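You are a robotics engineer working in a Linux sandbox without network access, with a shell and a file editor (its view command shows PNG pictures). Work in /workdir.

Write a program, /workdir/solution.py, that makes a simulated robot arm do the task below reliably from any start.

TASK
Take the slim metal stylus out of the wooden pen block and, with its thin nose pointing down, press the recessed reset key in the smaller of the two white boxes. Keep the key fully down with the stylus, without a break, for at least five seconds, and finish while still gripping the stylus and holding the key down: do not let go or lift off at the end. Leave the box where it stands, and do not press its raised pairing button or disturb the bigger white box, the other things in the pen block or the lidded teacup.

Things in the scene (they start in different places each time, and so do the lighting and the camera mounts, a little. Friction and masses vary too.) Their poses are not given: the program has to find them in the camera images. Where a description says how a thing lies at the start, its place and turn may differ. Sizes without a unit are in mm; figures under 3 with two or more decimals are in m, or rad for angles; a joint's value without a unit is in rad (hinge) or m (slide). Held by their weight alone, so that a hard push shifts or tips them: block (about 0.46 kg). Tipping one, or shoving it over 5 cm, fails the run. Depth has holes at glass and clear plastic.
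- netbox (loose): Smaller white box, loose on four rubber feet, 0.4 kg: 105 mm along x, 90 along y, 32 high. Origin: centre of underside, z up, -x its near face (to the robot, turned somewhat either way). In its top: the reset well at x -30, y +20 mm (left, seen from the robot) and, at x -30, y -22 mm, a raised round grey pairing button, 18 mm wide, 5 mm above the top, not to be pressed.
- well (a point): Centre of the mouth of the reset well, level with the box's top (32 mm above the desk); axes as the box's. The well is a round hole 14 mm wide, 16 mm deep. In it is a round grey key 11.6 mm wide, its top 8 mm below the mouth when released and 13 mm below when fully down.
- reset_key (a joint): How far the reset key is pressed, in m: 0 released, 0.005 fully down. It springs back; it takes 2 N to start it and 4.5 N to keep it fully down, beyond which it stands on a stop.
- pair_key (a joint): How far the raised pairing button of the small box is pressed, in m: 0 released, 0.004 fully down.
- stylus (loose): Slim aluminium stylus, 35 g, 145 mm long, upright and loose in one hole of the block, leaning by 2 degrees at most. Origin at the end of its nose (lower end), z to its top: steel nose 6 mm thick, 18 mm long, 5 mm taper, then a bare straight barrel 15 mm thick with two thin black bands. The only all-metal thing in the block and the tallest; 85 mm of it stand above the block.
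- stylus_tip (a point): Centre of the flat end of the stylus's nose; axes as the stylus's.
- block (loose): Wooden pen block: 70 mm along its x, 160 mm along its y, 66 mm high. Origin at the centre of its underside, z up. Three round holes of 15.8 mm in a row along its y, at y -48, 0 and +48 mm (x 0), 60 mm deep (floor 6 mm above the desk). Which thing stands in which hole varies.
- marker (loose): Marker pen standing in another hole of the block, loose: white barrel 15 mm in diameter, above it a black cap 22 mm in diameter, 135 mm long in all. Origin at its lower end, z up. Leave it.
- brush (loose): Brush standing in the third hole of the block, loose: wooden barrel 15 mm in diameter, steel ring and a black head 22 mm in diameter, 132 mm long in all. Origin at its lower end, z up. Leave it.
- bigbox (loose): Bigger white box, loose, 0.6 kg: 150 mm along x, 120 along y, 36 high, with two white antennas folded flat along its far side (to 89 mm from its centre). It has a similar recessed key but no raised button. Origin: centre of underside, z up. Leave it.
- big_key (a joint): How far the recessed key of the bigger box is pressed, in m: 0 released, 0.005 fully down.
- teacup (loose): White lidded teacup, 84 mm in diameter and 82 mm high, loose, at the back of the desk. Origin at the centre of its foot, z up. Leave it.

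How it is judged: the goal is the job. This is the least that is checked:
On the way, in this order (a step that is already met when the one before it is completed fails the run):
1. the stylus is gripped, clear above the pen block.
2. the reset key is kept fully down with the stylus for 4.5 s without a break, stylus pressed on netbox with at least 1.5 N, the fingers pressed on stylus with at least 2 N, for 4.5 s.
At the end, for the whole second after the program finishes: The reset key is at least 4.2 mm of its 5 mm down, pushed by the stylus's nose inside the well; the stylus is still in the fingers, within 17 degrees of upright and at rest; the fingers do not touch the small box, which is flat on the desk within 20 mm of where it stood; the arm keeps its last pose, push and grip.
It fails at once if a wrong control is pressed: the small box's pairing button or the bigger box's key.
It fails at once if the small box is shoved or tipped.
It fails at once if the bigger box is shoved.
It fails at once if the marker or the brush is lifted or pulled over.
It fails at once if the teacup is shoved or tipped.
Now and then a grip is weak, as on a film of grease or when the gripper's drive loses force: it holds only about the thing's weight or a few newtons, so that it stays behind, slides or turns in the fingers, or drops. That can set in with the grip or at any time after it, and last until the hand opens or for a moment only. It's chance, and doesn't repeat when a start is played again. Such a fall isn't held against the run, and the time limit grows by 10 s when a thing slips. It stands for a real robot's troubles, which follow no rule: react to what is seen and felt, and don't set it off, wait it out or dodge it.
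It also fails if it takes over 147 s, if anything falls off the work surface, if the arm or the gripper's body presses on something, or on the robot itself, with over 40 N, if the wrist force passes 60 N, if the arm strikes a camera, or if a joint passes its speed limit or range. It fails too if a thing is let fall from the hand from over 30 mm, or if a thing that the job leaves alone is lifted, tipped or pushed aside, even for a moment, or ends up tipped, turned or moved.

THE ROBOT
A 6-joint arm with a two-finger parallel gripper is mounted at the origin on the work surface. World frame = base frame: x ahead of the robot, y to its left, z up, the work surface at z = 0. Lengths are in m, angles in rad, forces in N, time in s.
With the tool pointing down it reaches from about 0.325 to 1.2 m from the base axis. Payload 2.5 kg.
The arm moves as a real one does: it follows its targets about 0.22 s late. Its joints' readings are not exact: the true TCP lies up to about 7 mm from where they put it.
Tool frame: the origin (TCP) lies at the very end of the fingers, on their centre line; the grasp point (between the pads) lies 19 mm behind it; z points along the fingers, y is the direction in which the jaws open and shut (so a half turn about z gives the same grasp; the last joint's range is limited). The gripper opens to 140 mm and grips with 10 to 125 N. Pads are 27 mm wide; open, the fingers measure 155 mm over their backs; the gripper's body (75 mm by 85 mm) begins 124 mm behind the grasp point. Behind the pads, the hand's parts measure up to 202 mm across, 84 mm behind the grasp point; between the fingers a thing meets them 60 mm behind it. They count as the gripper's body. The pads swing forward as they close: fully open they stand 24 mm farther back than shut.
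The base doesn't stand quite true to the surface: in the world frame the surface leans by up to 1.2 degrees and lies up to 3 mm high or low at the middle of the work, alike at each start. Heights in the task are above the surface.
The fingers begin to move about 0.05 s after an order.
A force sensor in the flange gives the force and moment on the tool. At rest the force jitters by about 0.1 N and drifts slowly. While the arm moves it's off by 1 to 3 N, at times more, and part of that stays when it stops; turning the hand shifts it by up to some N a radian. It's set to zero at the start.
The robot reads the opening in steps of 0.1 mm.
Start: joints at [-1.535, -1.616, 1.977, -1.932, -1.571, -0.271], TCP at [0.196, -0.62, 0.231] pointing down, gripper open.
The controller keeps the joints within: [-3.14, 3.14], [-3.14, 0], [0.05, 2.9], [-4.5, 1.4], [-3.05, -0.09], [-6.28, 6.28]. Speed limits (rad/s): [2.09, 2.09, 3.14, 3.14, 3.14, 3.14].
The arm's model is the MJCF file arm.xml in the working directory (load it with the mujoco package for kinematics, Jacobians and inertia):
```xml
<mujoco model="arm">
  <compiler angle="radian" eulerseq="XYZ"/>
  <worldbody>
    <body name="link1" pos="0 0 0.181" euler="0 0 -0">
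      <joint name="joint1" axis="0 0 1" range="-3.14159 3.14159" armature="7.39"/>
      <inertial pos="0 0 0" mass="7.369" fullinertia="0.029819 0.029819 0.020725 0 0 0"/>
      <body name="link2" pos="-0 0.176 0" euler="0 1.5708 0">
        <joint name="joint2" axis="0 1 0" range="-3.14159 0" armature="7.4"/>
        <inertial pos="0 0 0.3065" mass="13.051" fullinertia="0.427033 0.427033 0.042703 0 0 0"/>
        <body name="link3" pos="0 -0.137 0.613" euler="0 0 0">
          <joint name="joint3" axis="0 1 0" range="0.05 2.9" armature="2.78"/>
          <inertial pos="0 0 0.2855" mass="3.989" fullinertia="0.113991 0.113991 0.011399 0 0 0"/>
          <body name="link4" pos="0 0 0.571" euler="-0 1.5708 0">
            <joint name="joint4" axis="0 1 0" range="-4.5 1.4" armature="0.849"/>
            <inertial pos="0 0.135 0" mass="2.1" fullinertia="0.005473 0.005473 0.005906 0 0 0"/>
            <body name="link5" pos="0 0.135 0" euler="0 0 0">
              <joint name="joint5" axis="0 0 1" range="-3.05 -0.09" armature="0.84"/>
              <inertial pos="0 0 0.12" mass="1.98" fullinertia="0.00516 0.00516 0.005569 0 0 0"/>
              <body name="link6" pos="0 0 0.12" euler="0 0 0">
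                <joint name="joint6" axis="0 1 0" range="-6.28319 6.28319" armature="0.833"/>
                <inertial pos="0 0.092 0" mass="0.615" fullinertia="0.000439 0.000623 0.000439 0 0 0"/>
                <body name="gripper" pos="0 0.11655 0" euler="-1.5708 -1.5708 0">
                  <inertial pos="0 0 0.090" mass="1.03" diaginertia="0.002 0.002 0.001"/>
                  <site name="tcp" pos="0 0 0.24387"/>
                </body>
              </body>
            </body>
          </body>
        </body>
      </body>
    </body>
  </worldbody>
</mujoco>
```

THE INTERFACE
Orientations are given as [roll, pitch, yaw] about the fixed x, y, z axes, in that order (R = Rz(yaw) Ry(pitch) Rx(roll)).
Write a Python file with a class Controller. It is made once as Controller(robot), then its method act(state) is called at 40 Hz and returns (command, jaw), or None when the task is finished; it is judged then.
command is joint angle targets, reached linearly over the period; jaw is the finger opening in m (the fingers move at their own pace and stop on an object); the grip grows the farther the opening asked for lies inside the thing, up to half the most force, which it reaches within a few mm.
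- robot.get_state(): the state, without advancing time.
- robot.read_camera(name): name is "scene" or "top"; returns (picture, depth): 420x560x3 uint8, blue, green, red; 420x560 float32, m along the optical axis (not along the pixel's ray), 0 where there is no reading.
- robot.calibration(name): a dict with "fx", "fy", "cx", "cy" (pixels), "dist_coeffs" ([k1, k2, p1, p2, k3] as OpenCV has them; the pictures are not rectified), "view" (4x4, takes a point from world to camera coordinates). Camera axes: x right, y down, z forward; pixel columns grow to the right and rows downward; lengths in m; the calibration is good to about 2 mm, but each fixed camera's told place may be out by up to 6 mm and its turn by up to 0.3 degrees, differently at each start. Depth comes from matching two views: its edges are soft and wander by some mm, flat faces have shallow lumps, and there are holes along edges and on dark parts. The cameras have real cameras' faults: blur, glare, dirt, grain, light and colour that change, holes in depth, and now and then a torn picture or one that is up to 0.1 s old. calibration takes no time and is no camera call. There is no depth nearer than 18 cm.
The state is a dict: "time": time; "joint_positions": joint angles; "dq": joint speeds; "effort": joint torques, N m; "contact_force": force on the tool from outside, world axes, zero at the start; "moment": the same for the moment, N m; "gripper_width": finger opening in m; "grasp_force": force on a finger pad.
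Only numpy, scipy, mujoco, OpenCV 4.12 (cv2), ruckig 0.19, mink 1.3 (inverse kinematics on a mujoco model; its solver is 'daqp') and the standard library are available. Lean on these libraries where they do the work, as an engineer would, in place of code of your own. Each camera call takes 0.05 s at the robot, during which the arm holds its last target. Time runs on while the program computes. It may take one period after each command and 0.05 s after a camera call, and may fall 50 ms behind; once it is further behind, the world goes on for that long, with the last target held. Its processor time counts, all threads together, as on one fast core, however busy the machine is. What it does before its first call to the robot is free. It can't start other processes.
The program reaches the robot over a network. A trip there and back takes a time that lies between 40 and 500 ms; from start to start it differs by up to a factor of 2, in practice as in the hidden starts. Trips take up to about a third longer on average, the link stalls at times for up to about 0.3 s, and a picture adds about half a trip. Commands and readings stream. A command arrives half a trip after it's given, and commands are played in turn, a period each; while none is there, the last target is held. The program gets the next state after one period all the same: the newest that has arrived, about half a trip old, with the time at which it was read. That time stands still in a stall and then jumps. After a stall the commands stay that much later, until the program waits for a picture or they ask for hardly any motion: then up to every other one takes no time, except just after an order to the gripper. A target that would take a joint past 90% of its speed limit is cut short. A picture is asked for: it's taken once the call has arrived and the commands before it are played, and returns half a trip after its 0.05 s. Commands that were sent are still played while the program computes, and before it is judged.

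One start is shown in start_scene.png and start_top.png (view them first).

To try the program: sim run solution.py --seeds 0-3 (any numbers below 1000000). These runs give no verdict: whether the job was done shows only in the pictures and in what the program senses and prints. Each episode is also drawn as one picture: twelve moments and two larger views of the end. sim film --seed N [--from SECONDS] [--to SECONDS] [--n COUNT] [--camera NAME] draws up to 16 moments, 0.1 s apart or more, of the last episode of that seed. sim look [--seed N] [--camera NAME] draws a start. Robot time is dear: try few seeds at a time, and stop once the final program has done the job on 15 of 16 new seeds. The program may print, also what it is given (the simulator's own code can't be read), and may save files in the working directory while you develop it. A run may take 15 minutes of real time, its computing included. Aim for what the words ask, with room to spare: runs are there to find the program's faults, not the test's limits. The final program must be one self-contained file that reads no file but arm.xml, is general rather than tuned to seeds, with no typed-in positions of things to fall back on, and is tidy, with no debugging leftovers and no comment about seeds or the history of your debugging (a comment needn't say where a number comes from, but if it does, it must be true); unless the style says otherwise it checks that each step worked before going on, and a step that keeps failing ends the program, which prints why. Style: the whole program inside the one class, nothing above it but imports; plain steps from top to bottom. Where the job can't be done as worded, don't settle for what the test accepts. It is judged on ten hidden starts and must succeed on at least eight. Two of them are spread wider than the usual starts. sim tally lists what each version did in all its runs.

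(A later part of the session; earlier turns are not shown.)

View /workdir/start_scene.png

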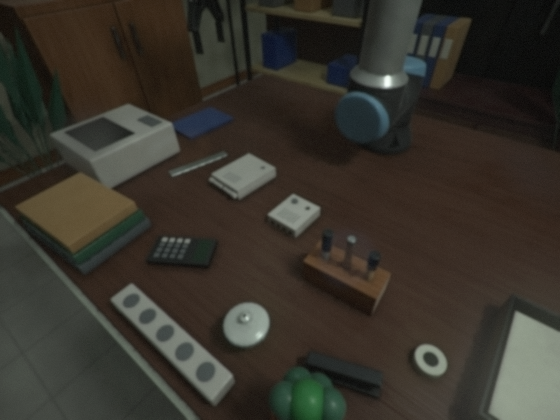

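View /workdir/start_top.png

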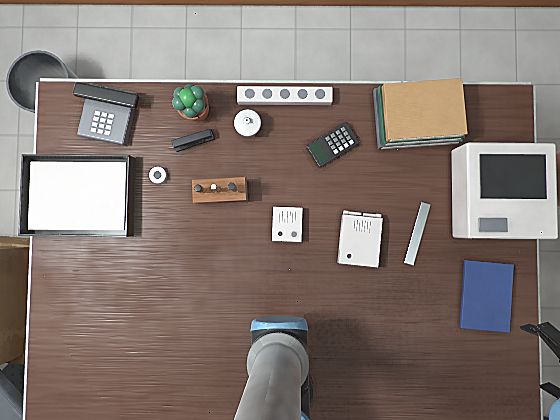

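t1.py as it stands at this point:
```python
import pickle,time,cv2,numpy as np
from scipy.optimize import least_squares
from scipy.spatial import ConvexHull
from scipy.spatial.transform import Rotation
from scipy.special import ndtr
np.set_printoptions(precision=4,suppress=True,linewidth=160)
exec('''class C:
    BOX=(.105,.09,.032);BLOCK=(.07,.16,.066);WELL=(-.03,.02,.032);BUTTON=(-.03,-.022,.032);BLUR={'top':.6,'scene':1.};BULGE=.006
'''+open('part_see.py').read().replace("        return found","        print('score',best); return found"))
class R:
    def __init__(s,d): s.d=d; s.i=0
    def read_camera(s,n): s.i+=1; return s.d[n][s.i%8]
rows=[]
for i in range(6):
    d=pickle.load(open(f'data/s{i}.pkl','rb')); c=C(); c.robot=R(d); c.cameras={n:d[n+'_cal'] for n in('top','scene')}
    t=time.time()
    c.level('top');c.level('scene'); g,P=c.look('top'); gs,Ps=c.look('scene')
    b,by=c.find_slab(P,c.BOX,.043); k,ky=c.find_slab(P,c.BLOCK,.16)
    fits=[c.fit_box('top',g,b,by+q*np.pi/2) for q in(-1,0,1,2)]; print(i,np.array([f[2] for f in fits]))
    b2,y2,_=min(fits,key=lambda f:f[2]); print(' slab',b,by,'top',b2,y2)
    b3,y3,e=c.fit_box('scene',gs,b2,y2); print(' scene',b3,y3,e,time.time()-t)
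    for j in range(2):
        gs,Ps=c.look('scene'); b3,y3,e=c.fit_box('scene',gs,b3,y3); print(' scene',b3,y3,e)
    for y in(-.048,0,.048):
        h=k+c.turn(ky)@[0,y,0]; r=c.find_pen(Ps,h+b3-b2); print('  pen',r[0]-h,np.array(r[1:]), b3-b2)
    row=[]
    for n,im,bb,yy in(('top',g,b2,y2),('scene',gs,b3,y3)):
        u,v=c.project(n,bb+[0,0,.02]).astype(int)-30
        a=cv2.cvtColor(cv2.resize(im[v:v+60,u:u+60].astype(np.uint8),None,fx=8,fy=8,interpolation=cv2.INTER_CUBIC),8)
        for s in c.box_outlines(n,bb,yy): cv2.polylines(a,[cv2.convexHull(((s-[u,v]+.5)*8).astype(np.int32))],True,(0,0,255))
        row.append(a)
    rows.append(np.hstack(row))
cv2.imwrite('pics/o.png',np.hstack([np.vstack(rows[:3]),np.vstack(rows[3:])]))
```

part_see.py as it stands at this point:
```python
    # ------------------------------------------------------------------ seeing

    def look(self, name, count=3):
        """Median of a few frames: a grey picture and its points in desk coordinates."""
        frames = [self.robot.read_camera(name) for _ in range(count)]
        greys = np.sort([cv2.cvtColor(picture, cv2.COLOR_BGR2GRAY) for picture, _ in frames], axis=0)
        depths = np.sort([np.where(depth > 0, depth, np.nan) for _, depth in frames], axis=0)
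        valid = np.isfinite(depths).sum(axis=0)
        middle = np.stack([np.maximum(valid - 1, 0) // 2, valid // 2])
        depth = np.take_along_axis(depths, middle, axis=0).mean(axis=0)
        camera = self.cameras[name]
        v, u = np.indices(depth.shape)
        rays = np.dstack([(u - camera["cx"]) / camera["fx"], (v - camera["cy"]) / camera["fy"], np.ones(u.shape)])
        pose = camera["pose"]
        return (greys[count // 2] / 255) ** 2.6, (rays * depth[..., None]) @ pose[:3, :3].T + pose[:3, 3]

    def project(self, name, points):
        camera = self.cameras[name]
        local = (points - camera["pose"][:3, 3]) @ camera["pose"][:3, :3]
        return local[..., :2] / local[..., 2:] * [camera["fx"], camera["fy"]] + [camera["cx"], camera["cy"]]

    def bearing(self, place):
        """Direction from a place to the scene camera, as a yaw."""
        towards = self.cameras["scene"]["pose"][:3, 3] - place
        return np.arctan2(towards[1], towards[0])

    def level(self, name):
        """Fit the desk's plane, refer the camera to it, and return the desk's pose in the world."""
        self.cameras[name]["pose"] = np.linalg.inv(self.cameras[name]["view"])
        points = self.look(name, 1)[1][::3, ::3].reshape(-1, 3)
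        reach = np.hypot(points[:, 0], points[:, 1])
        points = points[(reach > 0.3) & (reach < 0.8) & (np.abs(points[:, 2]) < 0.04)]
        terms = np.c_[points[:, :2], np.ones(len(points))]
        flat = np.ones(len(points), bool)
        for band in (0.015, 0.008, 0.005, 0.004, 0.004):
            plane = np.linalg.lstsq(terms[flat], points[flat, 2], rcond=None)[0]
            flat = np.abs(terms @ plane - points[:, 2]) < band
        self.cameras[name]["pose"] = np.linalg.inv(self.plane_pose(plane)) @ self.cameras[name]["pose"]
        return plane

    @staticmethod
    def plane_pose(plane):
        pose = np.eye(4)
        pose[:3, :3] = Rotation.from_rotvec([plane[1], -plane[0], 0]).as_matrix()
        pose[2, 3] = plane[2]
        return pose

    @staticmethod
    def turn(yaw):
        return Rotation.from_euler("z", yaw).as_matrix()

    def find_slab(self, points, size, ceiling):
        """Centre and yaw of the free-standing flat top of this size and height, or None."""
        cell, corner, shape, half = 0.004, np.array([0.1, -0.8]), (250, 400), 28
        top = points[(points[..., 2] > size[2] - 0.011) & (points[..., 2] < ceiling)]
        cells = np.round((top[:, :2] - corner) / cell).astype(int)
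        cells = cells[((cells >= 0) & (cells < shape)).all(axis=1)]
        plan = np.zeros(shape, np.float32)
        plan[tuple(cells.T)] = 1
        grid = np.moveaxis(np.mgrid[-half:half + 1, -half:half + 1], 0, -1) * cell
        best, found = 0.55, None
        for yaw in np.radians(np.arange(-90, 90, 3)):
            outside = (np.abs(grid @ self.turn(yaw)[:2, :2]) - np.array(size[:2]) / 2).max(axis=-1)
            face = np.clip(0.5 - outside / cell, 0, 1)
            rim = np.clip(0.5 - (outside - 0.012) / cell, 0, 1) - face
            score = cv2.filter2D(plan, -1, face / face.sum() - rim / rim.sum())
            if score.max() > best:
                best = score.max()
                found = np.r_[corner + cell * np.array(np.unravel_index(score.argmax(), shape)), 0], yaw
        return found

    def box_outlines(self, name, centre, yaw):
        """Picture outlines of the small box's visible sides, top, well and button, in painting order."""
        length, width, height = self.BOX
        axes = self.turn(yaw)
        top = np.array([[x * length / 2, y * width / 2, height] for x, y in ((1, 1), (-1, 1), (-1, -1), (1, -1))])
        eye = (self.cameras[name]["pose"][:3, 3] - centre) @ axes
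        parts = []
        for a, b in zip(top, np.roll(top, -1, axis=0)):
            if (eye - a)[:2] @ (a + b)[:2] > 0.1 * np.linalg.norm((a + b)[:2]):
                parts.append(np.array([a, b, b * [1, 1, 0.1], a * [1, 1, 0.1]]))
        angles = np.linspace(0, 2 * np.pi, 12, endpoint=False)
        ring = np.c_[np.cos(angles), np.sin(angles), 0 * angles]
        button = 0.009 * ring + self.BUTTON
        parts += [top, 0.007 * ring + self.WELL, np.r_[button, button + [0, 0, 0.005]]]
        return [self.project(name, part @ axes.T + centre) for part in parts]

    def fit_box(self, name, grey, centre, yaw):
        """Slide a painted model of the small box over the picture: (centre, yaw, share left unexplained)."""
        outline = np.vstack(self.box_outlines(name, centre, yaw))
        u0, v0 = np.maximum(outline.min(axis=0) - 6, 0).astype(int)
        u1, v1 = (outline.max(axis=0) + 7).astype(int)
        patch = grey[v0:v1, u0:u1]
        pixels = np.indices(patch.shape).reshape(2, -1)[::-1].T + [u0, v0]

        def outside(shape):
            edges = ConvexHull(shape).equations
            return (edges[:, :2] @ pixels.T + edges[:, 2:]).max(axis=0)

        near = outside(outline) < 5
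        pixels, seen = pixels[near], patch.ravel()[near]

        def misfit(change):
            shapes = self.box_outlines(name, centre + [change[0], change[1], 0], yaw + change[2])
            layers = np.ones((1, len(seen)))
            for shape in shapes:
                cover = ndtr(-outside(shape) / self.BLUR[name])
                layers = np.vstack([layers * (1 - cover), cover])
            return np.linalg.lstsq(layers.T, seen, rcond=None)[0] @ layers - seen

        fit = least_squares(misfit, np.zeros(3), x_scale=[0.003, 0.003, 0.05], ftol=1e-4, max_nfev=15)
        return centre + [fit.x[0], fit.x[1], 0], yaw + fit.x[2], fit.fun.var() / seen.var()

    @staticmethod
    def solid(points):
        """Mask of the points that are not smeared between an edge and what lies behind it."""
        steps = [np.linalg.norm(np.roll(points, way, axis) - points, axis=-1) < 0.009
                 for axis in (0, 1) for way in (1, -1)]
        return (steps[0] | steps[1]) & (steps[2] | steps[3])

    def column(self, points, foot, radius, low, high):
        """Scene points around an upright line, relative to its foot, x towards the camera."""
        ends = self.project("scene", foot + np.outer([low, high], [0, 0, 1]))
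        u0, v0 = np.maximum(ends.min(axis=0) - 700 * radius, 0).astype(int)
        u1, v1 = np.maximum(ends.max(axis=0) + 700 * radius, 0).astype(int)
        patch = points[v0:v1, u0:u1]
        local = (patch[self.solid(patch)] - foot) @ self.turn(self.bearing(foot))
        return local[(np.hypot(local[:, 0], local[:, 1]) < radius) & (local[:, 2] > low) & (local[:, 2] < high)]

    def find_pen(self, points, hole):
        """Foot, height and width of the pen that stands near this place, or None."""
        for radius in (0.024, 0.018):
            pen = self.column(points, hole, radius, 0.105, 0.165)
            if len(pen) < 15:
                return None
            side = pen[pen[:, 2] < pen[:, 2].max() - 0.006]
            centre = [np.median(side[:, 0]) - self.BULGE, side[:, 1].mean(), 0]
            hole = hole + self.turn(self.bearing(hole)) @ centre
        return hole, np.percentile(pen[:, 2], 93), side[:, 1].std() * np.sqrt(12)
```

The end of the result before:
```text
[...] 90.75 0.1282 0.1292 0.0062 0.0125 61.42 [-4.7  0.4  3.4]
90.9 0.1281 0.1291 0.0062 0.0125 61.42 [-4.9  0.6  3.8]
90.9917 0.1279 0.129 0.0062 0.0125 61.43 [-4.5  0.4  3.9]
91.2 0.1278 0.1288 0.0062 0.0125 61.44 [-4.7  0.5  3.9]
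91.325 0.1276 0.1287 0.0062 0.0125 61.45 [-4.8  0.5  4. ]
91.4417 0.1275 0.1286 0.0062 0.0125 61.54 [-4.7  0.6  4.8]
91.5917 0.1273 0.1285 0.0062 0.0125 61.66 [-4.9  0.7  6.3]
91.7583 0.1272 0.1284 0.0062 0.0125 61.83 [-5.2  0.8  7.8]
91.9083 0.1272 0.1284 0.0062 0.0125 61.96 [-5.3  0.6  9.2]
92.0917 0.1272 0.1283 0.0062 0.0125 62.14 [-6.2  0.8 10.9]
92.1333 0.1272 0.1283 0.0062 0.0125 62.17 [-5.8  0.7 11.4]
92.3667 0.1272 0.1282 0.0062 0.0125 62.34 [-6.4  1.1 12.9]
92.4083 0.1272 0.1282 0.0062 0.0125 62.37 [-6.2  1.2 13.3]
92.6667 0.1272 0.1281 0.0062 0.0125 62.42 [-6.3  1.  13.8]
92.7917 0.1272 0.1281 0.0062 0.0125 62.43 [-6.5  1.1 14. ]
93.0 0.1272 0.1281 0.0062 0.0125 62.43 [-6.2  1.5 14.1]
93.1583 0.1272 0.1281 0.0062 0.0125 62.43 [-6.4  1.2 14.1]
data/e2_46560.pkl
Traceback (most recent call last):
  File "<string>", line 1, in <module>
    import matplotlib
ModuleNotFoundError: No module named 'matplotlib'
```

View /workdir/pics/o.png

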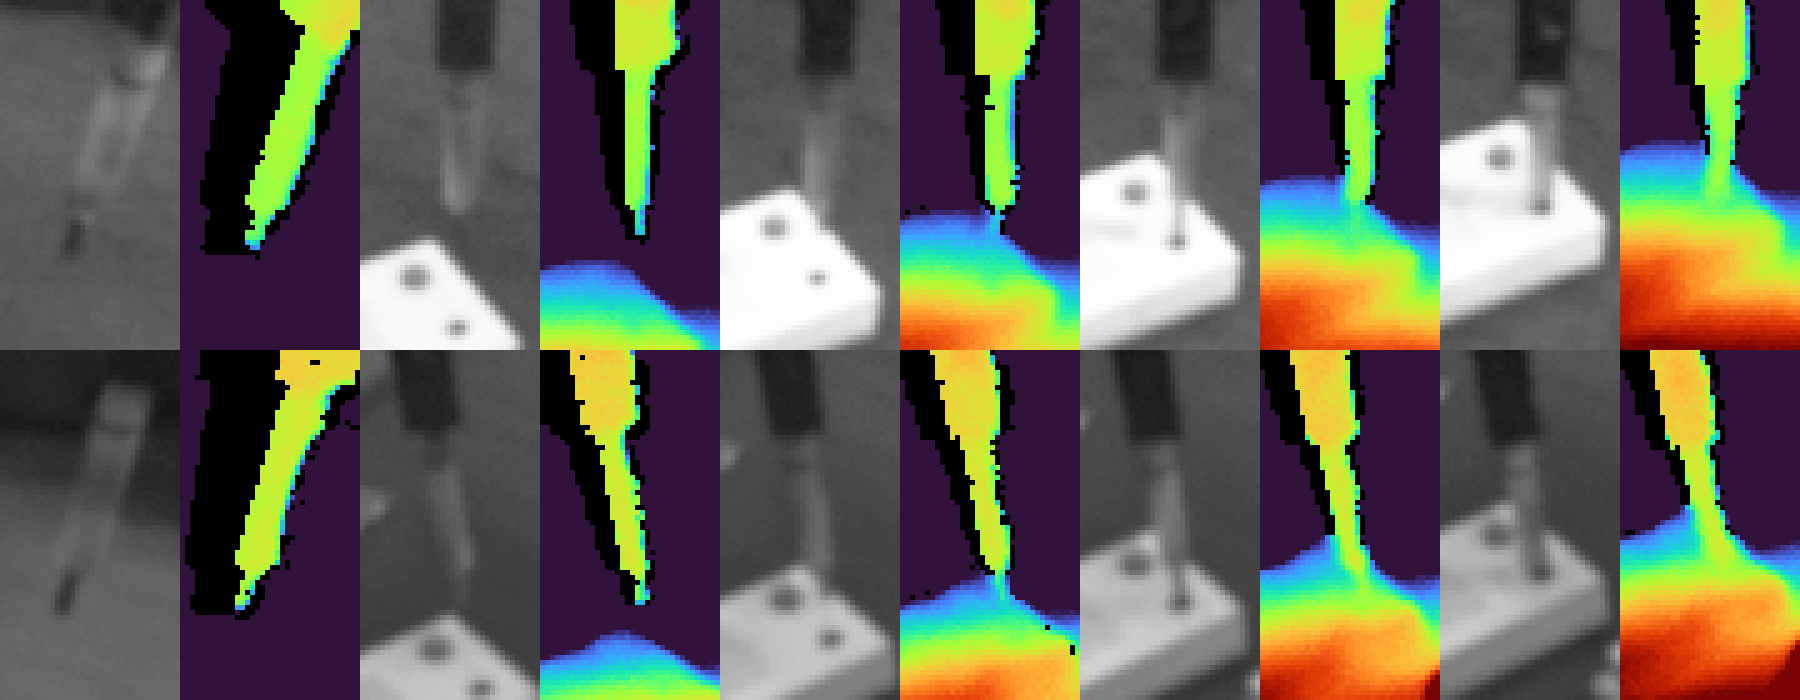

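```bash
cd /workdir; python - <<'E'
see=open('part_see.py').read()
see=see.replace('''    def fit_box(self, name, grey, centre, yaw):
        """Slide a painted model of the small box over the picture: (centre, yaw, share left unexplained)."""
''','''    def fit_box(self, name, view, centre, yaw):
        """Slide a painted model of the small box over the picture: (centre, yaw, share left unexplained)."""
''').replace('''        patch = grey[v0:v1, u0:u1]
''','''        patch, points = (layer[v0:v1, u0:u1] for layer in view)
        beyond = np.abs((points - centre) @ self.turn(yaw))[..., :2] - np.array(self.BOX[:2]) / 2
        other_things = ndimage.binary_dilation((points[..., 2] > 0.012) & (beyond.max(axis=-1) > 0.025), iterations=3)
''').replace("near = outside(outline) < 5","near = (outside(outline) < 5) & ~other_things.ravel()").replace("and return the desk's pose in the world.","and return the plane as z = (a, b, c) . (x, y, 1).").replace("a grey picture and","brightness in linear light and")
see+='''
    def find_fingers(self, points):
        """Where the end of the shut fingers, facing the camera, is seen, or None."""
        pads = self.column(points, self.position, 0.035, -0.02, 0.045)
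        if len(pads) < 40:
            return None
        end = np.percentile(pads[:, 2], 2)
        pads = pads[pads[:, 2] < end + 0.025]
        local = [np.median(pads[:, 0]) - self.FINGER, pads[:, 1].mean(), end]
        return self.position + self.turn(self.bearing(self.position)) @ local

    def find_tip(self, points, floor):
        """Tip of the stylus hanging in the hand and its lean across the view, or None."""
        expected = self.position + self.shift - self.length * self.UP
        barrel = self.column(points, expected, 0.025, self.length - 0.065, self.length - 0.015)
        if len(barrel) < 15:
            return None
        axes = self.turn(self.bearing(expected))
        middle = np.median(barrel[:, 0]) - self.BULGE

        # Cast everything at about that distance onto the upright plane through the barrel.
        local = (points[points[..., 2] > floor + 0.008] - expected) @ axes
        local = local[(local[:, 0] > middle - 0.03) & (local[:, 0] < middle + 0.02)]
        eye = (self.cameras["scene"]["pose"][:3, 3] - expected) @ axes
        _, y, z = (eye + (local - eye) * (middle - eye[0]) / (local[:, :1] - eye[0])).T
        line = np.polyfit(barrel[:, 2], barrel[:, 1], 1)
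        own = (np.abs(y - np.polyval(line, z)) < 0.014) & (z < self.length - 0.012)
        y, z = y[own], z[own]

        # The barrel ends where the outline narrows to the nose.
        density = np.sum(z > self.length - 0.052) / 0.04
        levels = np.arange(self.length - 0.135, self.length - 0.04, 0.001)
        taper = levels[np.argmax((z > levels[:, None]).sum(axis=1) + 0.7 * density * levels)]
        y, z = y[z > taper], z[z > taper]
        if len(z) < 15:
            return None
        lean = np.polyfit(z, y, 1)[0]
        end = taper - self.TAPER
        trust = 0.3 if abs(lean) < 0.08 else 1.0  # a slight lean is mostly the wandering of depth edges
        return expected + axes @ [middle, y.mean() + trust * lean * (end - z.mean()), end], lean
'''
head='''import collections

import cv2
import mink
import mujoco
import numpy as np
from ruckig import InputParameter, Ruckig, Trajectory
from scipy import ndimage
from scipy.optimize import least_squares
from scipy.spatial import ConvexHull
from scipy.spatial.transform import Rotation
from scipy.special import ndtr


class Controller:
    """Takes the stylus out of the pen block and holds the small box's reset key down with it.

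    Places are in desk coordinates (z is the height above the desk) as the scene camera sees them.
    That camera also measures the fingers and the held stylus, so its errors and the arm's cancel.
    Steps are generators that yield one command per period.
    """

    PERIOD = 0.025
    UP = np.array([0.0, 0.0, 1.0])

    BOX = (0.105, 0.090, 0.032)
    WELL = (-0.030, 0.020, 0.032)
    BUTTON = (-0.030, -0.022, 0.032)
    KEY_TOP = 0.008  # below the well's mouth
    BLOCK = (0.070, 0.160, 0.066)
    HOLES = (-0.048, 0.0, 0.048)
    HOLE_FLOOR = 0.006
    STYLUS = 0.145
    TAPER = 0.0205  # from the tip to the middle of the taper
    BULGE = 0.006  # from the barrel's axis to its visible side, on average
    FINGER = 0.0075  # thickness at the pad
    BLUR = {"top": 0.6, "scene": 1.0}  # pixels

    GRIP_AT = 0.100  # from the stylus's tip to the end of the fingers
    SQUEEZE = 0.006  # opening asked for when gripping
    TRAVEL_HEIGHT = 0.29
    PUSH = 9.0  # twice what the key needs
    HOLD_TIME = 6.0

    def __init__(self, robot):
        model = mujoco.MjModel.from_xml_path("arm.xml")
        self.target = mink.Configuration(model)
        self.actual = mink.Configuration(model)
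        self.task = mink.FrameTask("tcp", "site", position_cost=1.0, orientation_cost=0.5)
        self.robot = robot
        self.cameras = {name: dict(robot.calibration(name)) for name in ("top", "scene")}
        self.state = robot.get_state()
        self.forces = collections.deque(maxlen=12)
        self.target.update(self.state["joint_positions"])
        self.desk = np.eye(4)
        self.jaw = self.state["gripper_width"]
        self.shift = np.zeros(3)  # where the hand is seen, less where it was sent
        self.length = self.GRIP_AT  # how far the stylus's tip is below the end of the fingers
        self.steps = self.run()

    def act(self, state):
        self.state = state
        self.forces.append(state["contact_force"])
        try:
            return next(self.steps, None)
        except RuntimeError as reason:
            print(f"Stopped: {reason}.")
            return None

    # ------------------------------------------------------------------ the job

    def run(self):
        self.survey()
        yield from self.sight_hand()
        for _ in range(6):
            if not self.holding():
                trouble = yield from self.fetch()
                if trouble:
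                    print(f"Trying again: {trouble}.")
                    continue
            trouble = (yield from self.aim()) or (yield from self.press())
            if not trouble:
                print(f"The reset key has been down for {self.HOLD_TIME:.0f} s and is still held.")
                return
            print(f"Trying again: {trouble}.")
        raise RuntimeError(f"out of tries, {trouble}")

    def survey(self):
        """Find the desk, the well and the stylus."""
        planes = [self.level(name) for name in self.cameras]
        for _ in range(3):
            trouble = self.find_things()
            if not trouble:
                break
        else:
            raise RuntimeError(trouble)
        # The cameras give the desk's slope well, but its height worse than the base does.
        slope = np.mean(planes, axis=0)[:2]
        self.desk = self.plane_pose([*slope, -slope @ (self.well + self.hole)[:2] / 2])
        self.position, self.rotation = self.home = self.measured()

    def find_things(self):
        self.first_view = top = self.look("top")
        scene = self.look("scene")
        box = self.find_slab(top[1], self.BOX, self.BOX[2] + 0.011)
        block = self.find_slab(top[1], self.BLOCK, 0.16)
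        if box is None or block is None:
            return "the small box or the pen block is not in sight"

        fits = [self.fit_box("top", top, box[0], box[1] + half) for half in (0, np.pi)]
        from_top, yaw, _ = min(fits, key=lambda fit: fit[2])
        centre = from_top
        for _ in range(2):
            centre, scene_yaw, misfit = self.fit_box("scene", scene, centre, yaw)
        if misfit > 0.35 or abs(scene_yaw - yaw) > 0.1 or np.linalg.norm(centre - from_top) > 0.03:
            return "the two cameras disagree about the small box"
        self.well = centre + self.turn(yaw) @ self.WELL

        middle, self.block_yaw = block[0] + centre - from_top, block[1]
        pens = [self.find_pen(scene[1], middle + self.turn(self.block_yaw) @ [0, y, 0]) for y in self.HOLES]
        pens = [pen for pen in pens if self.is_stylus(pen)]
        if len(pens) != 1:
            return "the stylus cannot be told from the other pens"
        self.hole = pens[0][0]
        return None

    def sight_hand(self):
        """Show the shut fingers to the scene camera just above the stylus, to learn their offset."""
        self.jaw = 0.0
        yield from self.swing(self.hole + self.TRAVEL_HEIGHT * self.UP, self.hand_down(self.bearing(self.hole)))
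        shifts = []
        for height in (0.215, 0.195, 0.205, 0.225):
            yield from self.move(self.hole + height * self.UP)
            yield from self.wait(0.4)
            fingers = self.find_fingers(self.look("scene", 2)[1])
            if fingers is not None:
                shifts.append(fingers - self.position)
            if len(shifts) > 1 and np.linalg.norm(shifts[-1] - shifts[-2]) < 0.005:
                self.block_shift = np.mean(shifts[-2:], axis=0)
                return
        raise RuntimeError("the fingers cannot be made out in the scene camera")

    def fetch(self):
        """Get the stylus from wherever it is now."""
        if self.position[2] < 0.19:
            yield from self.move(np.r_[self.position[:2], 0.2], speed=0.1)
            yield from self.wait(0.4)
        for _ in range(2):
            pen = self.find_pen(self.look("scene", 2)[1], self.hole)
            if self.is_stylus(pen):
                self.hole = pen[0]
                return (yield from self.take_from_block())
        return (yield from self.take_from_desk())

    def take_from_block(self):
        """Grip the stylus across the row of pens and draw it out."""
        self.shift, self.length = self.block_shift, self.GRIP_AT
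        place = self.hole - self.shift + (self.HOLE_FLOOR + self.length) * self.UP
        self.jaw = 0.045
        yield from self.move(place + 0.085 * self.UP, self.hand_down(self.block_yaw))
        yield from self.wait(0.3)
        yield from self.move(place, speed=0.08)
        self.jaw = 0.026
        yield from self.settle()
        free = self.force()
        if not (yield from self.grip()):
            yield from self.let_go()
            return "the fingers got no firm hold of the stylus"

        # Give way to any sideways load, so that the barrel does not bind in its hole.
        across = self.rotation[:, 1]
        for _ in range(100):
            load = (self.force() - free) @ across
            if abs(load) < 1.0:
                break
            yield self.command(self.position + np.sign(load) * 0.001 * self.PERIOD * across, self.rotation)

        yield from self.move(place + 0.095 * self.UP, speed=0.05)
        yield from self.wait(0.3)
        seen = self.find_tip(self.look("scene", 1)[1], self.BLOCK[2])
        yield from self.wait(0.05)
        slid = 0.03 if seen is None else self.HOLE_FLOOR + 0.095 - seen[0][2]
        if self.firm() and slid < 0.01:
            return None
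        if self.holding():
            yield from self.move(place + (max(slid, 0) + 0.01) * self.UP, speed=0.04)
        yield from self.let_go()
        return "the stylus slipped on its way out of the block"

    def take_from_desk(self):
        yield from self.move(np.r_[self.position[:2], self.TRAVEL_HEIGHT])
        yield from self.swing(*self.home)
        yield from self.wait(0.4)
        self.look("top"); self.look("scene")
        raise RuntimeError("the stylus fell")

    def aim(self):
        """Bring the stylus, upright, to just above the well, steering its tip by sight."""
        facing = self.bearing(self.well)
        jaws = -self.rotation[:, 1]
        rotation = self.turn(facing - np.arctan2(jaws[1], jaws[0])) @ self.rotation
        if np.linalg.norm((self.position - self.well)[:2]) > 0.04:
            yield from self.move(np.r_[self.position[:2], self.TRAVEL_HEIGHT])
            yield from self.move(np.r_[self.over_well(0)[:2], self.TRAVEL_HEIGHT], rotation)
        sightings = []
        for height in (0.07, 0.045, 0.06, 0.05, 0.08):
            yield from self.move(self.over_well(height), rotation)
            yield from self.wait(0.4)
            seen = self.find_tip(self.look("scene", 2)[1], self.BOX[2])
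            yield from self.wait(0.05)
            if not self.holding():
                return "the stylus slipped out of the fingers"
            if seen is None:
                continue
            tip, lean = seen
            length = (self.position + self.shift - tip)[2]
            if abs(length - self.length) > 0.006:
                self.length = length
            if abs(lean) > 0.12:
                rotation = Rotation.from_rotvec(np.arctan(lean) * self.turn(facing)[:, 0]).as_matrix() @ rotation
                sightings = []
                continue
            sightings.append((tip - self.position)[:2])
            self.shift = np.r_[np.mean(sightings[-2:], axis=0), self.shift[2]]
            if len(sightings) > 1 and np.linalg.norm(sightings[-1] - sightings[-2]) < 0.004:
                yield from self.move(self.over_well(0.008), speed=0.08)
                return None
        return "the stylus cannot be made out above the well"

    def press(self):
        """Feel for the key, push it onto its stop and keep it there."""
        facing = self.bearing(self.well)
        around = [self.position + 0.0055 * self.turn(facing + angle)[:, 0]
                  for angle in np.radians([0, 180, 60, 240, 120, 300])]
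        for _ in range(10):
            felt = yield from self.push_down()
            if felt == "key" and (yield from self.hold()):
                return None
            if not self.holding():
                return "the stylus slipped out of the fingers"
            if felt == "slip":
                print("The stylus slides in the fingers: standing it on its nose to grip it anew.")
                if not (yield from self.grip_anew()):
                    return "the fingers got no firm hold of the stylus"
                continue
            rise = 0.003 if felt == "rim" else 0.007
            yield from self.move(np.r_[self.position[:2], self.height() + rise], speed=0.02)
            if felt == "key":
                print("The push on the key gave way: pressing again.")
            elif around:
                print("The nose met something rigid: trying next to it.")
                yield from self.move(np.r_[around.pop(0)[:2], self.position[2]], speed=0.02)
            else:
                break
        return "the key was not found under the nose"

    def push_down(self):
        """Lower the stylus until it stands firm; tell "key", "rim" or "slip" from how the force rose."""
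        yield from self.settle()
        self.unloaded = self.force()[2]
        touch = self.height()
        while self.push(3) < self.PUSH - 2:
            height = self.height()
            if self.push(3) < 1.3:
                touch = height
            if not self.holding() or touch - height > 0.009 or height < self.over_well(-0.021)[2]:
                return "slip"
            # A target that is never far ahead of the readings bounds the force, however late they come.
            lead = 0.0018 if touch - height < 0.002 else 0.0012
            if height - self.position[2] < lead:
                yield self.command(self.position - 0.003 * self.PERIOD * self.UP, self.rotation)
            else:
                yield self.command(self.position, self.rotation)
        return "key" if touch - self.height() > 0.003 else "rim"

    def hold(self):
        """Keep a steady push on the key; False if the push or the grip gives way."""
        yield from self.wait(1.0)
        start, height = self.state["time"], self.height()
        while self.state["time"] - start < self.HOLD_TIME:
            if self.push(3) < 5.5 or height - self.height() > 0.001 or not self.firm():
                return False
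            speed = np.clip(0.00005 * (self.push() - self.PUSH), -0.0003, 0.0003)
            yield self.command(self.position + speed * self.PERIOD * self.UP, self.rotation)
        return True

    def grip_anew(self):
        """Take the load off the key, so that the stylus just stands on it, then open and grip again."""
        limit = self.position[2] + 0.009
        while self.push(3) > 1.2 and self.position[2] < limit:
            speed = 0.003 if self.position[2] - self.height() < 0.001 else 0.0
            yield self.command(self.position + speed * self.PERIOD * self.UP, self.rotation)
        yield from self.move(np.r_[self.position[:2], self.height()], speed=0.01)
        yield from self.settle()
        self.length = (self.position + self.shift - self.well)[2] + self.KEY_TOP
        return (yield from self.grip())

    def grip(self):
        """Part the fingers a little and close them gently on the barrel; True once it is held firmly."""
        for opening in (0.024, 0.03, 0.04):
            self.jaw = opening
            yield from self.wait(0.4)
            while self.jaw > self.SQUEEZE:
                self.jaw = max(self.jaw - 0.016 * self.PERIOD, self.SQUEEZE)
                yield from self.wait(self.PERIOD)
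            yield from self.wait(1.3)
            if self.firm() or not self.holding():
                break
            print("The grip is weak: opening and gripping again.")
        return self.firm()

    def let_go(self):
        yield from self.wait(0.3)
        self.jaw = 0.045
        yield from self.wait(1.5)

    # ------------------------------------------------------------------ feeling

    def holding(self):
        return 0.009 < self.state["gripper_width"] < 0.018

    def firm(self):
        return self.holding() and self.state["grasp_force"] > 25

    def force(self, samples=12):
        return np.mean(list(self.forces)[-samples:], axis=0)

    def push(self, samples=12):
        return self.force(samples)[2] - self.unloaded

    def measured(self):
        """Position and rotation of the tool by the joints' readings."""
        self.actual.update(self.state["joint_positions"])
        pose = np.linalg.solve(self.desk, self.actual.get_transform_frame_to_world("tcp", "site").as_matrix())
        return pose[:3, 3], pose[:3, :3]

    def height(self):
        return self.measured()[0][2]

    # ------------------------------------------------------------------ moving

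    def over_well(self, height):
        """Hand position that puts the stylus's tip this far above the well's mouth."""
        return self.well - self.shift + (self.length + height) * self.UP

    def hand_down(self, yaw):
        """Tool rotation that points down with the jaws closing along this yaw."""
        return self.turn(yaw) @ np.array([[0.0, -1, 0], [-1, 0, 0], [0, 0, -1]])

    def command(self, position, rotation):
        self.position, self.rotation = position, rotation
        pose = np.eye(4)
        pose[:3, :3], pose[:3, 3] = rotation, position
        self.task.set_target(mink.SE3.from_matrix(self.desk @ pose))
        for _ in range(2):
            velocity = mink.solve_ik(self.target, [self.task], self.PERIOD, "daqp", damping=1e-8)
            self.target.integrate_inplace(velocity, self.PERIOD)
        return self.target.q, self.jaw

    def wait(self, seconds):
        for _ in range(round(seconds / self.PERIOD)):
            yield self.target.q, self.jaw

    def settle(self):
        """Wait until the readings show the hand at rest on its target."""
        for _ in range(80):
            if np.linalg.norm(self.measured()[0] - self.position) < 0.0003:
                break
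            yield from self.wait(self.PERIOD)
        yield from self.wait(0.45)

    def progress(self, seconds):
        """Smooth shares from 0 to 1 of a way that takes this long at full speed."""
        rate = 1 / max(seconds, 1e-3)
        limits, path = InputParameter(1), Trajectory(1)
        limits.target_position = [1.0]
        limits.max_velocity, limits.max_acceleration, limits.max_jerk = [rate], [2.5 * rate], [12 * rate]
        Ruckig(1).calculate(limits, path)
        for moment in np.arange(0, path.duration, self.PERIOD) + self.PERIOD:
            yield path.at_time(min(moment, path.duration))[0][0]

    def move(self, position, rotation=None, speed=0.3):
        """Go in a straight line."""
        origin, attitude = self.position, self.rotation
        spin = np.zeros(3) if rotation is None else Rotation.from_matrix(rotation @ attitude.T).as_rotvec()
        for share in self.progress(max(np.linalg.norm(position - origin) / speed, np.linalg.norm(spin))):
            yield self.command(origin + share * (position - origin),
                               Rotation.from_rotvec(share * spin).as_matrix() @ attitude)

    def swing(self, position, rotation):
        """Go in an arc about the base, for long ways."""
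        start, end = (np.array([np.hypot(p[0], p[1]), np.arctan2(p[1], p[0]), p[2]]) for p in (self.position, position))
        attitude = self.rotation
        spin = Rotation.from_matrix(rotation @ attitude.T).as_rotvec()
        for share in self.progress(max(np.linalg.norm((end - start) / [0.4, 0.8, 0.4]), np.linalg.norm(spin))):
            radius, angle, height = start + share * (end - start)
            yield self.command(self.turn(angle) @ [radius, 0, height],
                               Rotation.from_rotvec(share * spin).as_matrix() @ attitude)

'''
see=see.replace('''    def find_fingers(''','''    @staticmethod
    def is_stylus(pen):
        """The stylus is taller than the marker and the brush, and slimmer than their heads."""
        return pen is not None and pen[1] > 0.144 and pen[1] - pen[2] > 0.13

    def find_fingers(''')
open('solution.py','w').write(head+see)
E
cat > suffix.py <<'E'

import pickle, builtins
np.set_printoptions(precision=4,suppress=True,linewidth=160)
Base=Controller
NOW=[0]
def print(*a): builtins.print('%.1f'%NOW[0],*a)
class Controller(Base):
    def __init__(s,r):
        s.log=[];s.pics=[];super().__init__(r)
    def act(s,st):
        NOW[0]=st['time']
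        try: r=super().act(st)
        except Exception:
            import traceback; traceback.print_exc(); r=None
        if hasattr(s,'position'):
            if s.log and s.jaw==s.SQUEEZE and (s.log[-1][0]['grasp_force']>25)!=(st['grasp_force']>25): print(' GF',round(st['grasp_force'],1),round(st['gripper_width'],4))
            s.log.append((st,s.position,s.measured()[0],s.jaw))
        if r is None:
            n='data/d_%d_%d.pkl'%(int(abs(s.cameras['top']['view'][0][3])*1e7),st['time']*10)
            print(n,'push',hasattr(s,'unloaded') and round(s.push(),1),'gf',round(st['grasp_force']))
            pickle.dump((s.cameras,s.pics,s.log,{k:getattr(s,k,None) for k in('well','hole','block_yaw','block_shift')}),open(n,'wb'))
        return r
    def look(s,n,c=3):
        v=super().look(n,c); s.pics.append((n,NOW[0],getattr(s,'position',None),s.shift,s.length,[a.astype('f') for a in v])); return v
    def find_tip(s,p,f):
        r=super().find_tip(p,f)
        print(' tip',r and ((r[0]-s.position-s.block_shift+s.length*s.UP)@s.turn(s.bearing(s.position))*1e3).round(1),r and round(r[1],3)); return r
    def find_fingers(s,p):
        r=super().find_fingers(p); print(' fingers',r is not None and ((r-s.position)*1e3).round(1)); return r
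    def grip(s):
        f=s.force(); n=len(s.log); r=yield from super().grip()
        print(' grip',r,((s.force()-f)@s.rotation).round(1),'peak side',max(abs((l[0]['contact_force']-f)@s.rotation[:,1]) for l in s.log[n:]).round(1)); return r
    def push_down(s):
        r=yield from super().push_down(); print(' felt',r,'depth',round((s.over_well(0)[2]-s.height())*1e3,1),'push',round(s.push(3),1)); return r
E
cat > walls.py <<'E'
B2=Controller
class Controller(B2):
    def hold(s):
        yield from s.move(np.r_[s.position[:2],s.height()+.0085],speed=.02); yield from s.settle()
        c=s.position.copy(); B=s.turn(s.bearing(s.well))
        for ax in(0,1):
            r=[]
            for g in(1,-1):
                f0=s.force(); d=B[:,ax]*g
                while (s.position-c)@d<.01 and -(s.force(3)-f0)@d<1.0: yield s.command(s.position+d*.0015*s.PERIOD,s.rotation)
                r.append((s.measured()[0]-c)@B[:,ax])
                yield from s.move(c,speed=.02); yield from s.settle()
            print('walls',ax,np.array(r),'tip err',-np.mean(r).round(4)*1e3)
        yield from s.push_down()
        ok=yield from s.grip_anew(); print('regrip test',ok)
        s.find_tip(s.look('scene',2)[1],.032)
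        if ok: yield from s.push_down(); print('hold',(yield from super().hold()))
        return True
E
cat solution.py suffix.py walls.py > dev.py; sim run dev.py --seeds 2-5
```

```text
seed 2: ran (95.87 s, 0.66 s of it while the program computed)
  peaks (forces smoothed over 0.04 s; joint_speed as a share of its limit): {'wrist_N': 14.74, 'joint_speed': 0.44}
  printed:
    10.1  fingers [-4.1  2.6 -2.2]
    12.6  fingers [-4.4  2.3 -3.6]
    21.2  GF 25.4 0.014
    22.4  grip True [ 0.3 -0.1 -1.7] peak side 1.3
    25.3  tip [0.6 0.3 2.5] 0.004
    29.9  tip [0.4 0.9 1.5] -0.017
    32.4  tip [-1.   0.9 -2.5] -0.037
    46.2  felt key depth 12.7 push 7.2
    58.9 walls 0 [ 0.0012 -0.0069] tip err 2.8
    68.6 walls 1 [ 0.0016 -0.0052] tip err 1.8
    73.9  felt key depth 12.7 push 7.2
    81.1  GF 27.4 0.0139
    82.3  grip True [-0.2  0.2 -1.6] peak side 0.5
    82.3 regrip test True
    82.3  tip [-0.3  1.6  1.1] -0.025
    87.1  felt key depth 13.2 push 7.4
    94.1 hold True
    94.1 The reset key has been down for 6 s and is still held.
    94.1 data/d_296939_941.pkl push 9.0 gf 61
seed 3: ran (94.8 s, 0.67 s of it while the program computed)
  peaks (forces smoothed over 0.04 s; joint_speed as a share of its limit): {'wrist_N': 14.74, 'joint_speed': 0.41}
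  printed:
    9.4  fingers [-0.8  1.5 -4.5]
    11.7  fingers [ 0.6  0.7 -3.7]
    20.3  GF 27.9 0.0139
    21.5  grip True [-0.2  0.6 -2.2] peak side 1.3
    24.4  tip [2.  1.5 2.5] -0.009
    29.0  tip [ 2.1 -0.3  4.5] 0.023
    31.4  tip [ 1.7  1.2 -0.5] -0.036
    44.6  felt key depth 13.7 push 7.0
    57.1 walls 0 [ 0.003  -0.0047] tip err 0.8
    67.9 walls 1 [ 0.0025 -0.0058] tip err 1.6
    73.1  felt key depth 13.6 push 7.1
    80.0  GF 27.8 0.0139
    81.2  grip True [-0.4 -0.  -1.7] peak side 0.5
    81.2 regrip test True
    81.2  tip [ 0.7  1.6 -0.9] 0.015
    86.2  felt key depth 13.2 push 7.4
    93.0 hold True
    93.0 The reset key has been down for 6 s and is still held.
    93.0 data/d_84169_930.pkl push 8.9 gf 61
seed 4: ran (106.14 s, 0.67 s of it while the program computed)
  peaks (forces smoothed over 0.04 s; joint_speed as a share of its limit): {'wrist_N': 15.04, 'joint_speed': 0.43}
  printed:
    11.7  fingers [-3.2 -1.5 -4.6]
    14.4  fingers [-3.6 -0.8 -5.9]
    24.1  GF 27.4 0.0139
    25.1  grip True [ 0.5 -0.3 -1.5] peak side 1.6
    27.9  tip [-1.9  0.6 -2.5] -0.007
    33.3  tip [ 2.2 -0.9 -0.5] -0.016
    36.2  tip [ 1.  -0.2  3.5] -0.023
    52.0  felt key depth 13.4 push 7.1
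    65.3 walls 0 [ 0.0016 -0.0059] tip err 2.1
    76.3 walls 1 [ 0.0018 -0.0059] tip err 2.0
    82.4  felt key depth 13.3 push 7.2
    90.4  GF 49.3 0.0131
    91.3  grip True [-0.2 -0.3 -1.3] peak side 0.5
    91.3 regrip test True
    91.3  tip [-1.2 -0.1 -2.6] 0.022
    97.2  felt key depth 13.2 push 7.2
    104.3 hold True
    104.3 The reset key has been down for 6 s and is still held.
    104.3 data/d_83680_1042.pkl push 9.0 gf 61
seed 5: ran (106.38 s, 0.63 s of it while the program computed)
  peaks (forces smoothed over 0.04 s; joint_speed as a share of its limit): {'wrist_N': 13.72, 'joint_speed': 0.43}
  printed:
    11.6  fingers [ 2.1 -2.5 -3. ]
    14.5  fingers [ 1.6 -2.  -2.4]
    24.2  GF 44.1 0.0133
    25.1  grip True [ 0.4  0.5 -2.3] peak side 1.2
    28.0  tip [ 0.9  2.3 10.5] -0.014
    33.0  tip [2.1 2.3 2.5] -0.042
    35.7  tip [2.5 2.4 2.5] -0.006
    51.1  felt key depth 12.3 push 7.1
    64.3 walls 0 [ 0.0043 -0.0035] tip err -0.4
    76.3 walls 1 [ 0.0035 -0.0053] tip err 0.9
    82.4  felt key depth 12.2 push 7.0
    90.6  GF 25.6 0.014
    91.5  grip True [-0.4  0.2 -1.6] peak side 0.5
    91.5 regrip test True
    91.5  tip [ 1.4  4.3 -0.5] -0.039
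    97.6  felt rim depth 13.2 push 7.2
    104.5 hold True
    104.5 The reset key has been down for 6 s and is still held.
    104.5 data/d_94521_1045.pkl push 8.9 gf 62
seed 2 drawn, picture: /workdir/pics/film_15_2.png
seed 3 drawn, picture: /workdir/pics/film_15_3.png
seed 4 drawn, picture: /workdir/pics/film_15_4.png
seed 5 drawn, picture: /workdir/pics/film_15_5.png
4 run
```

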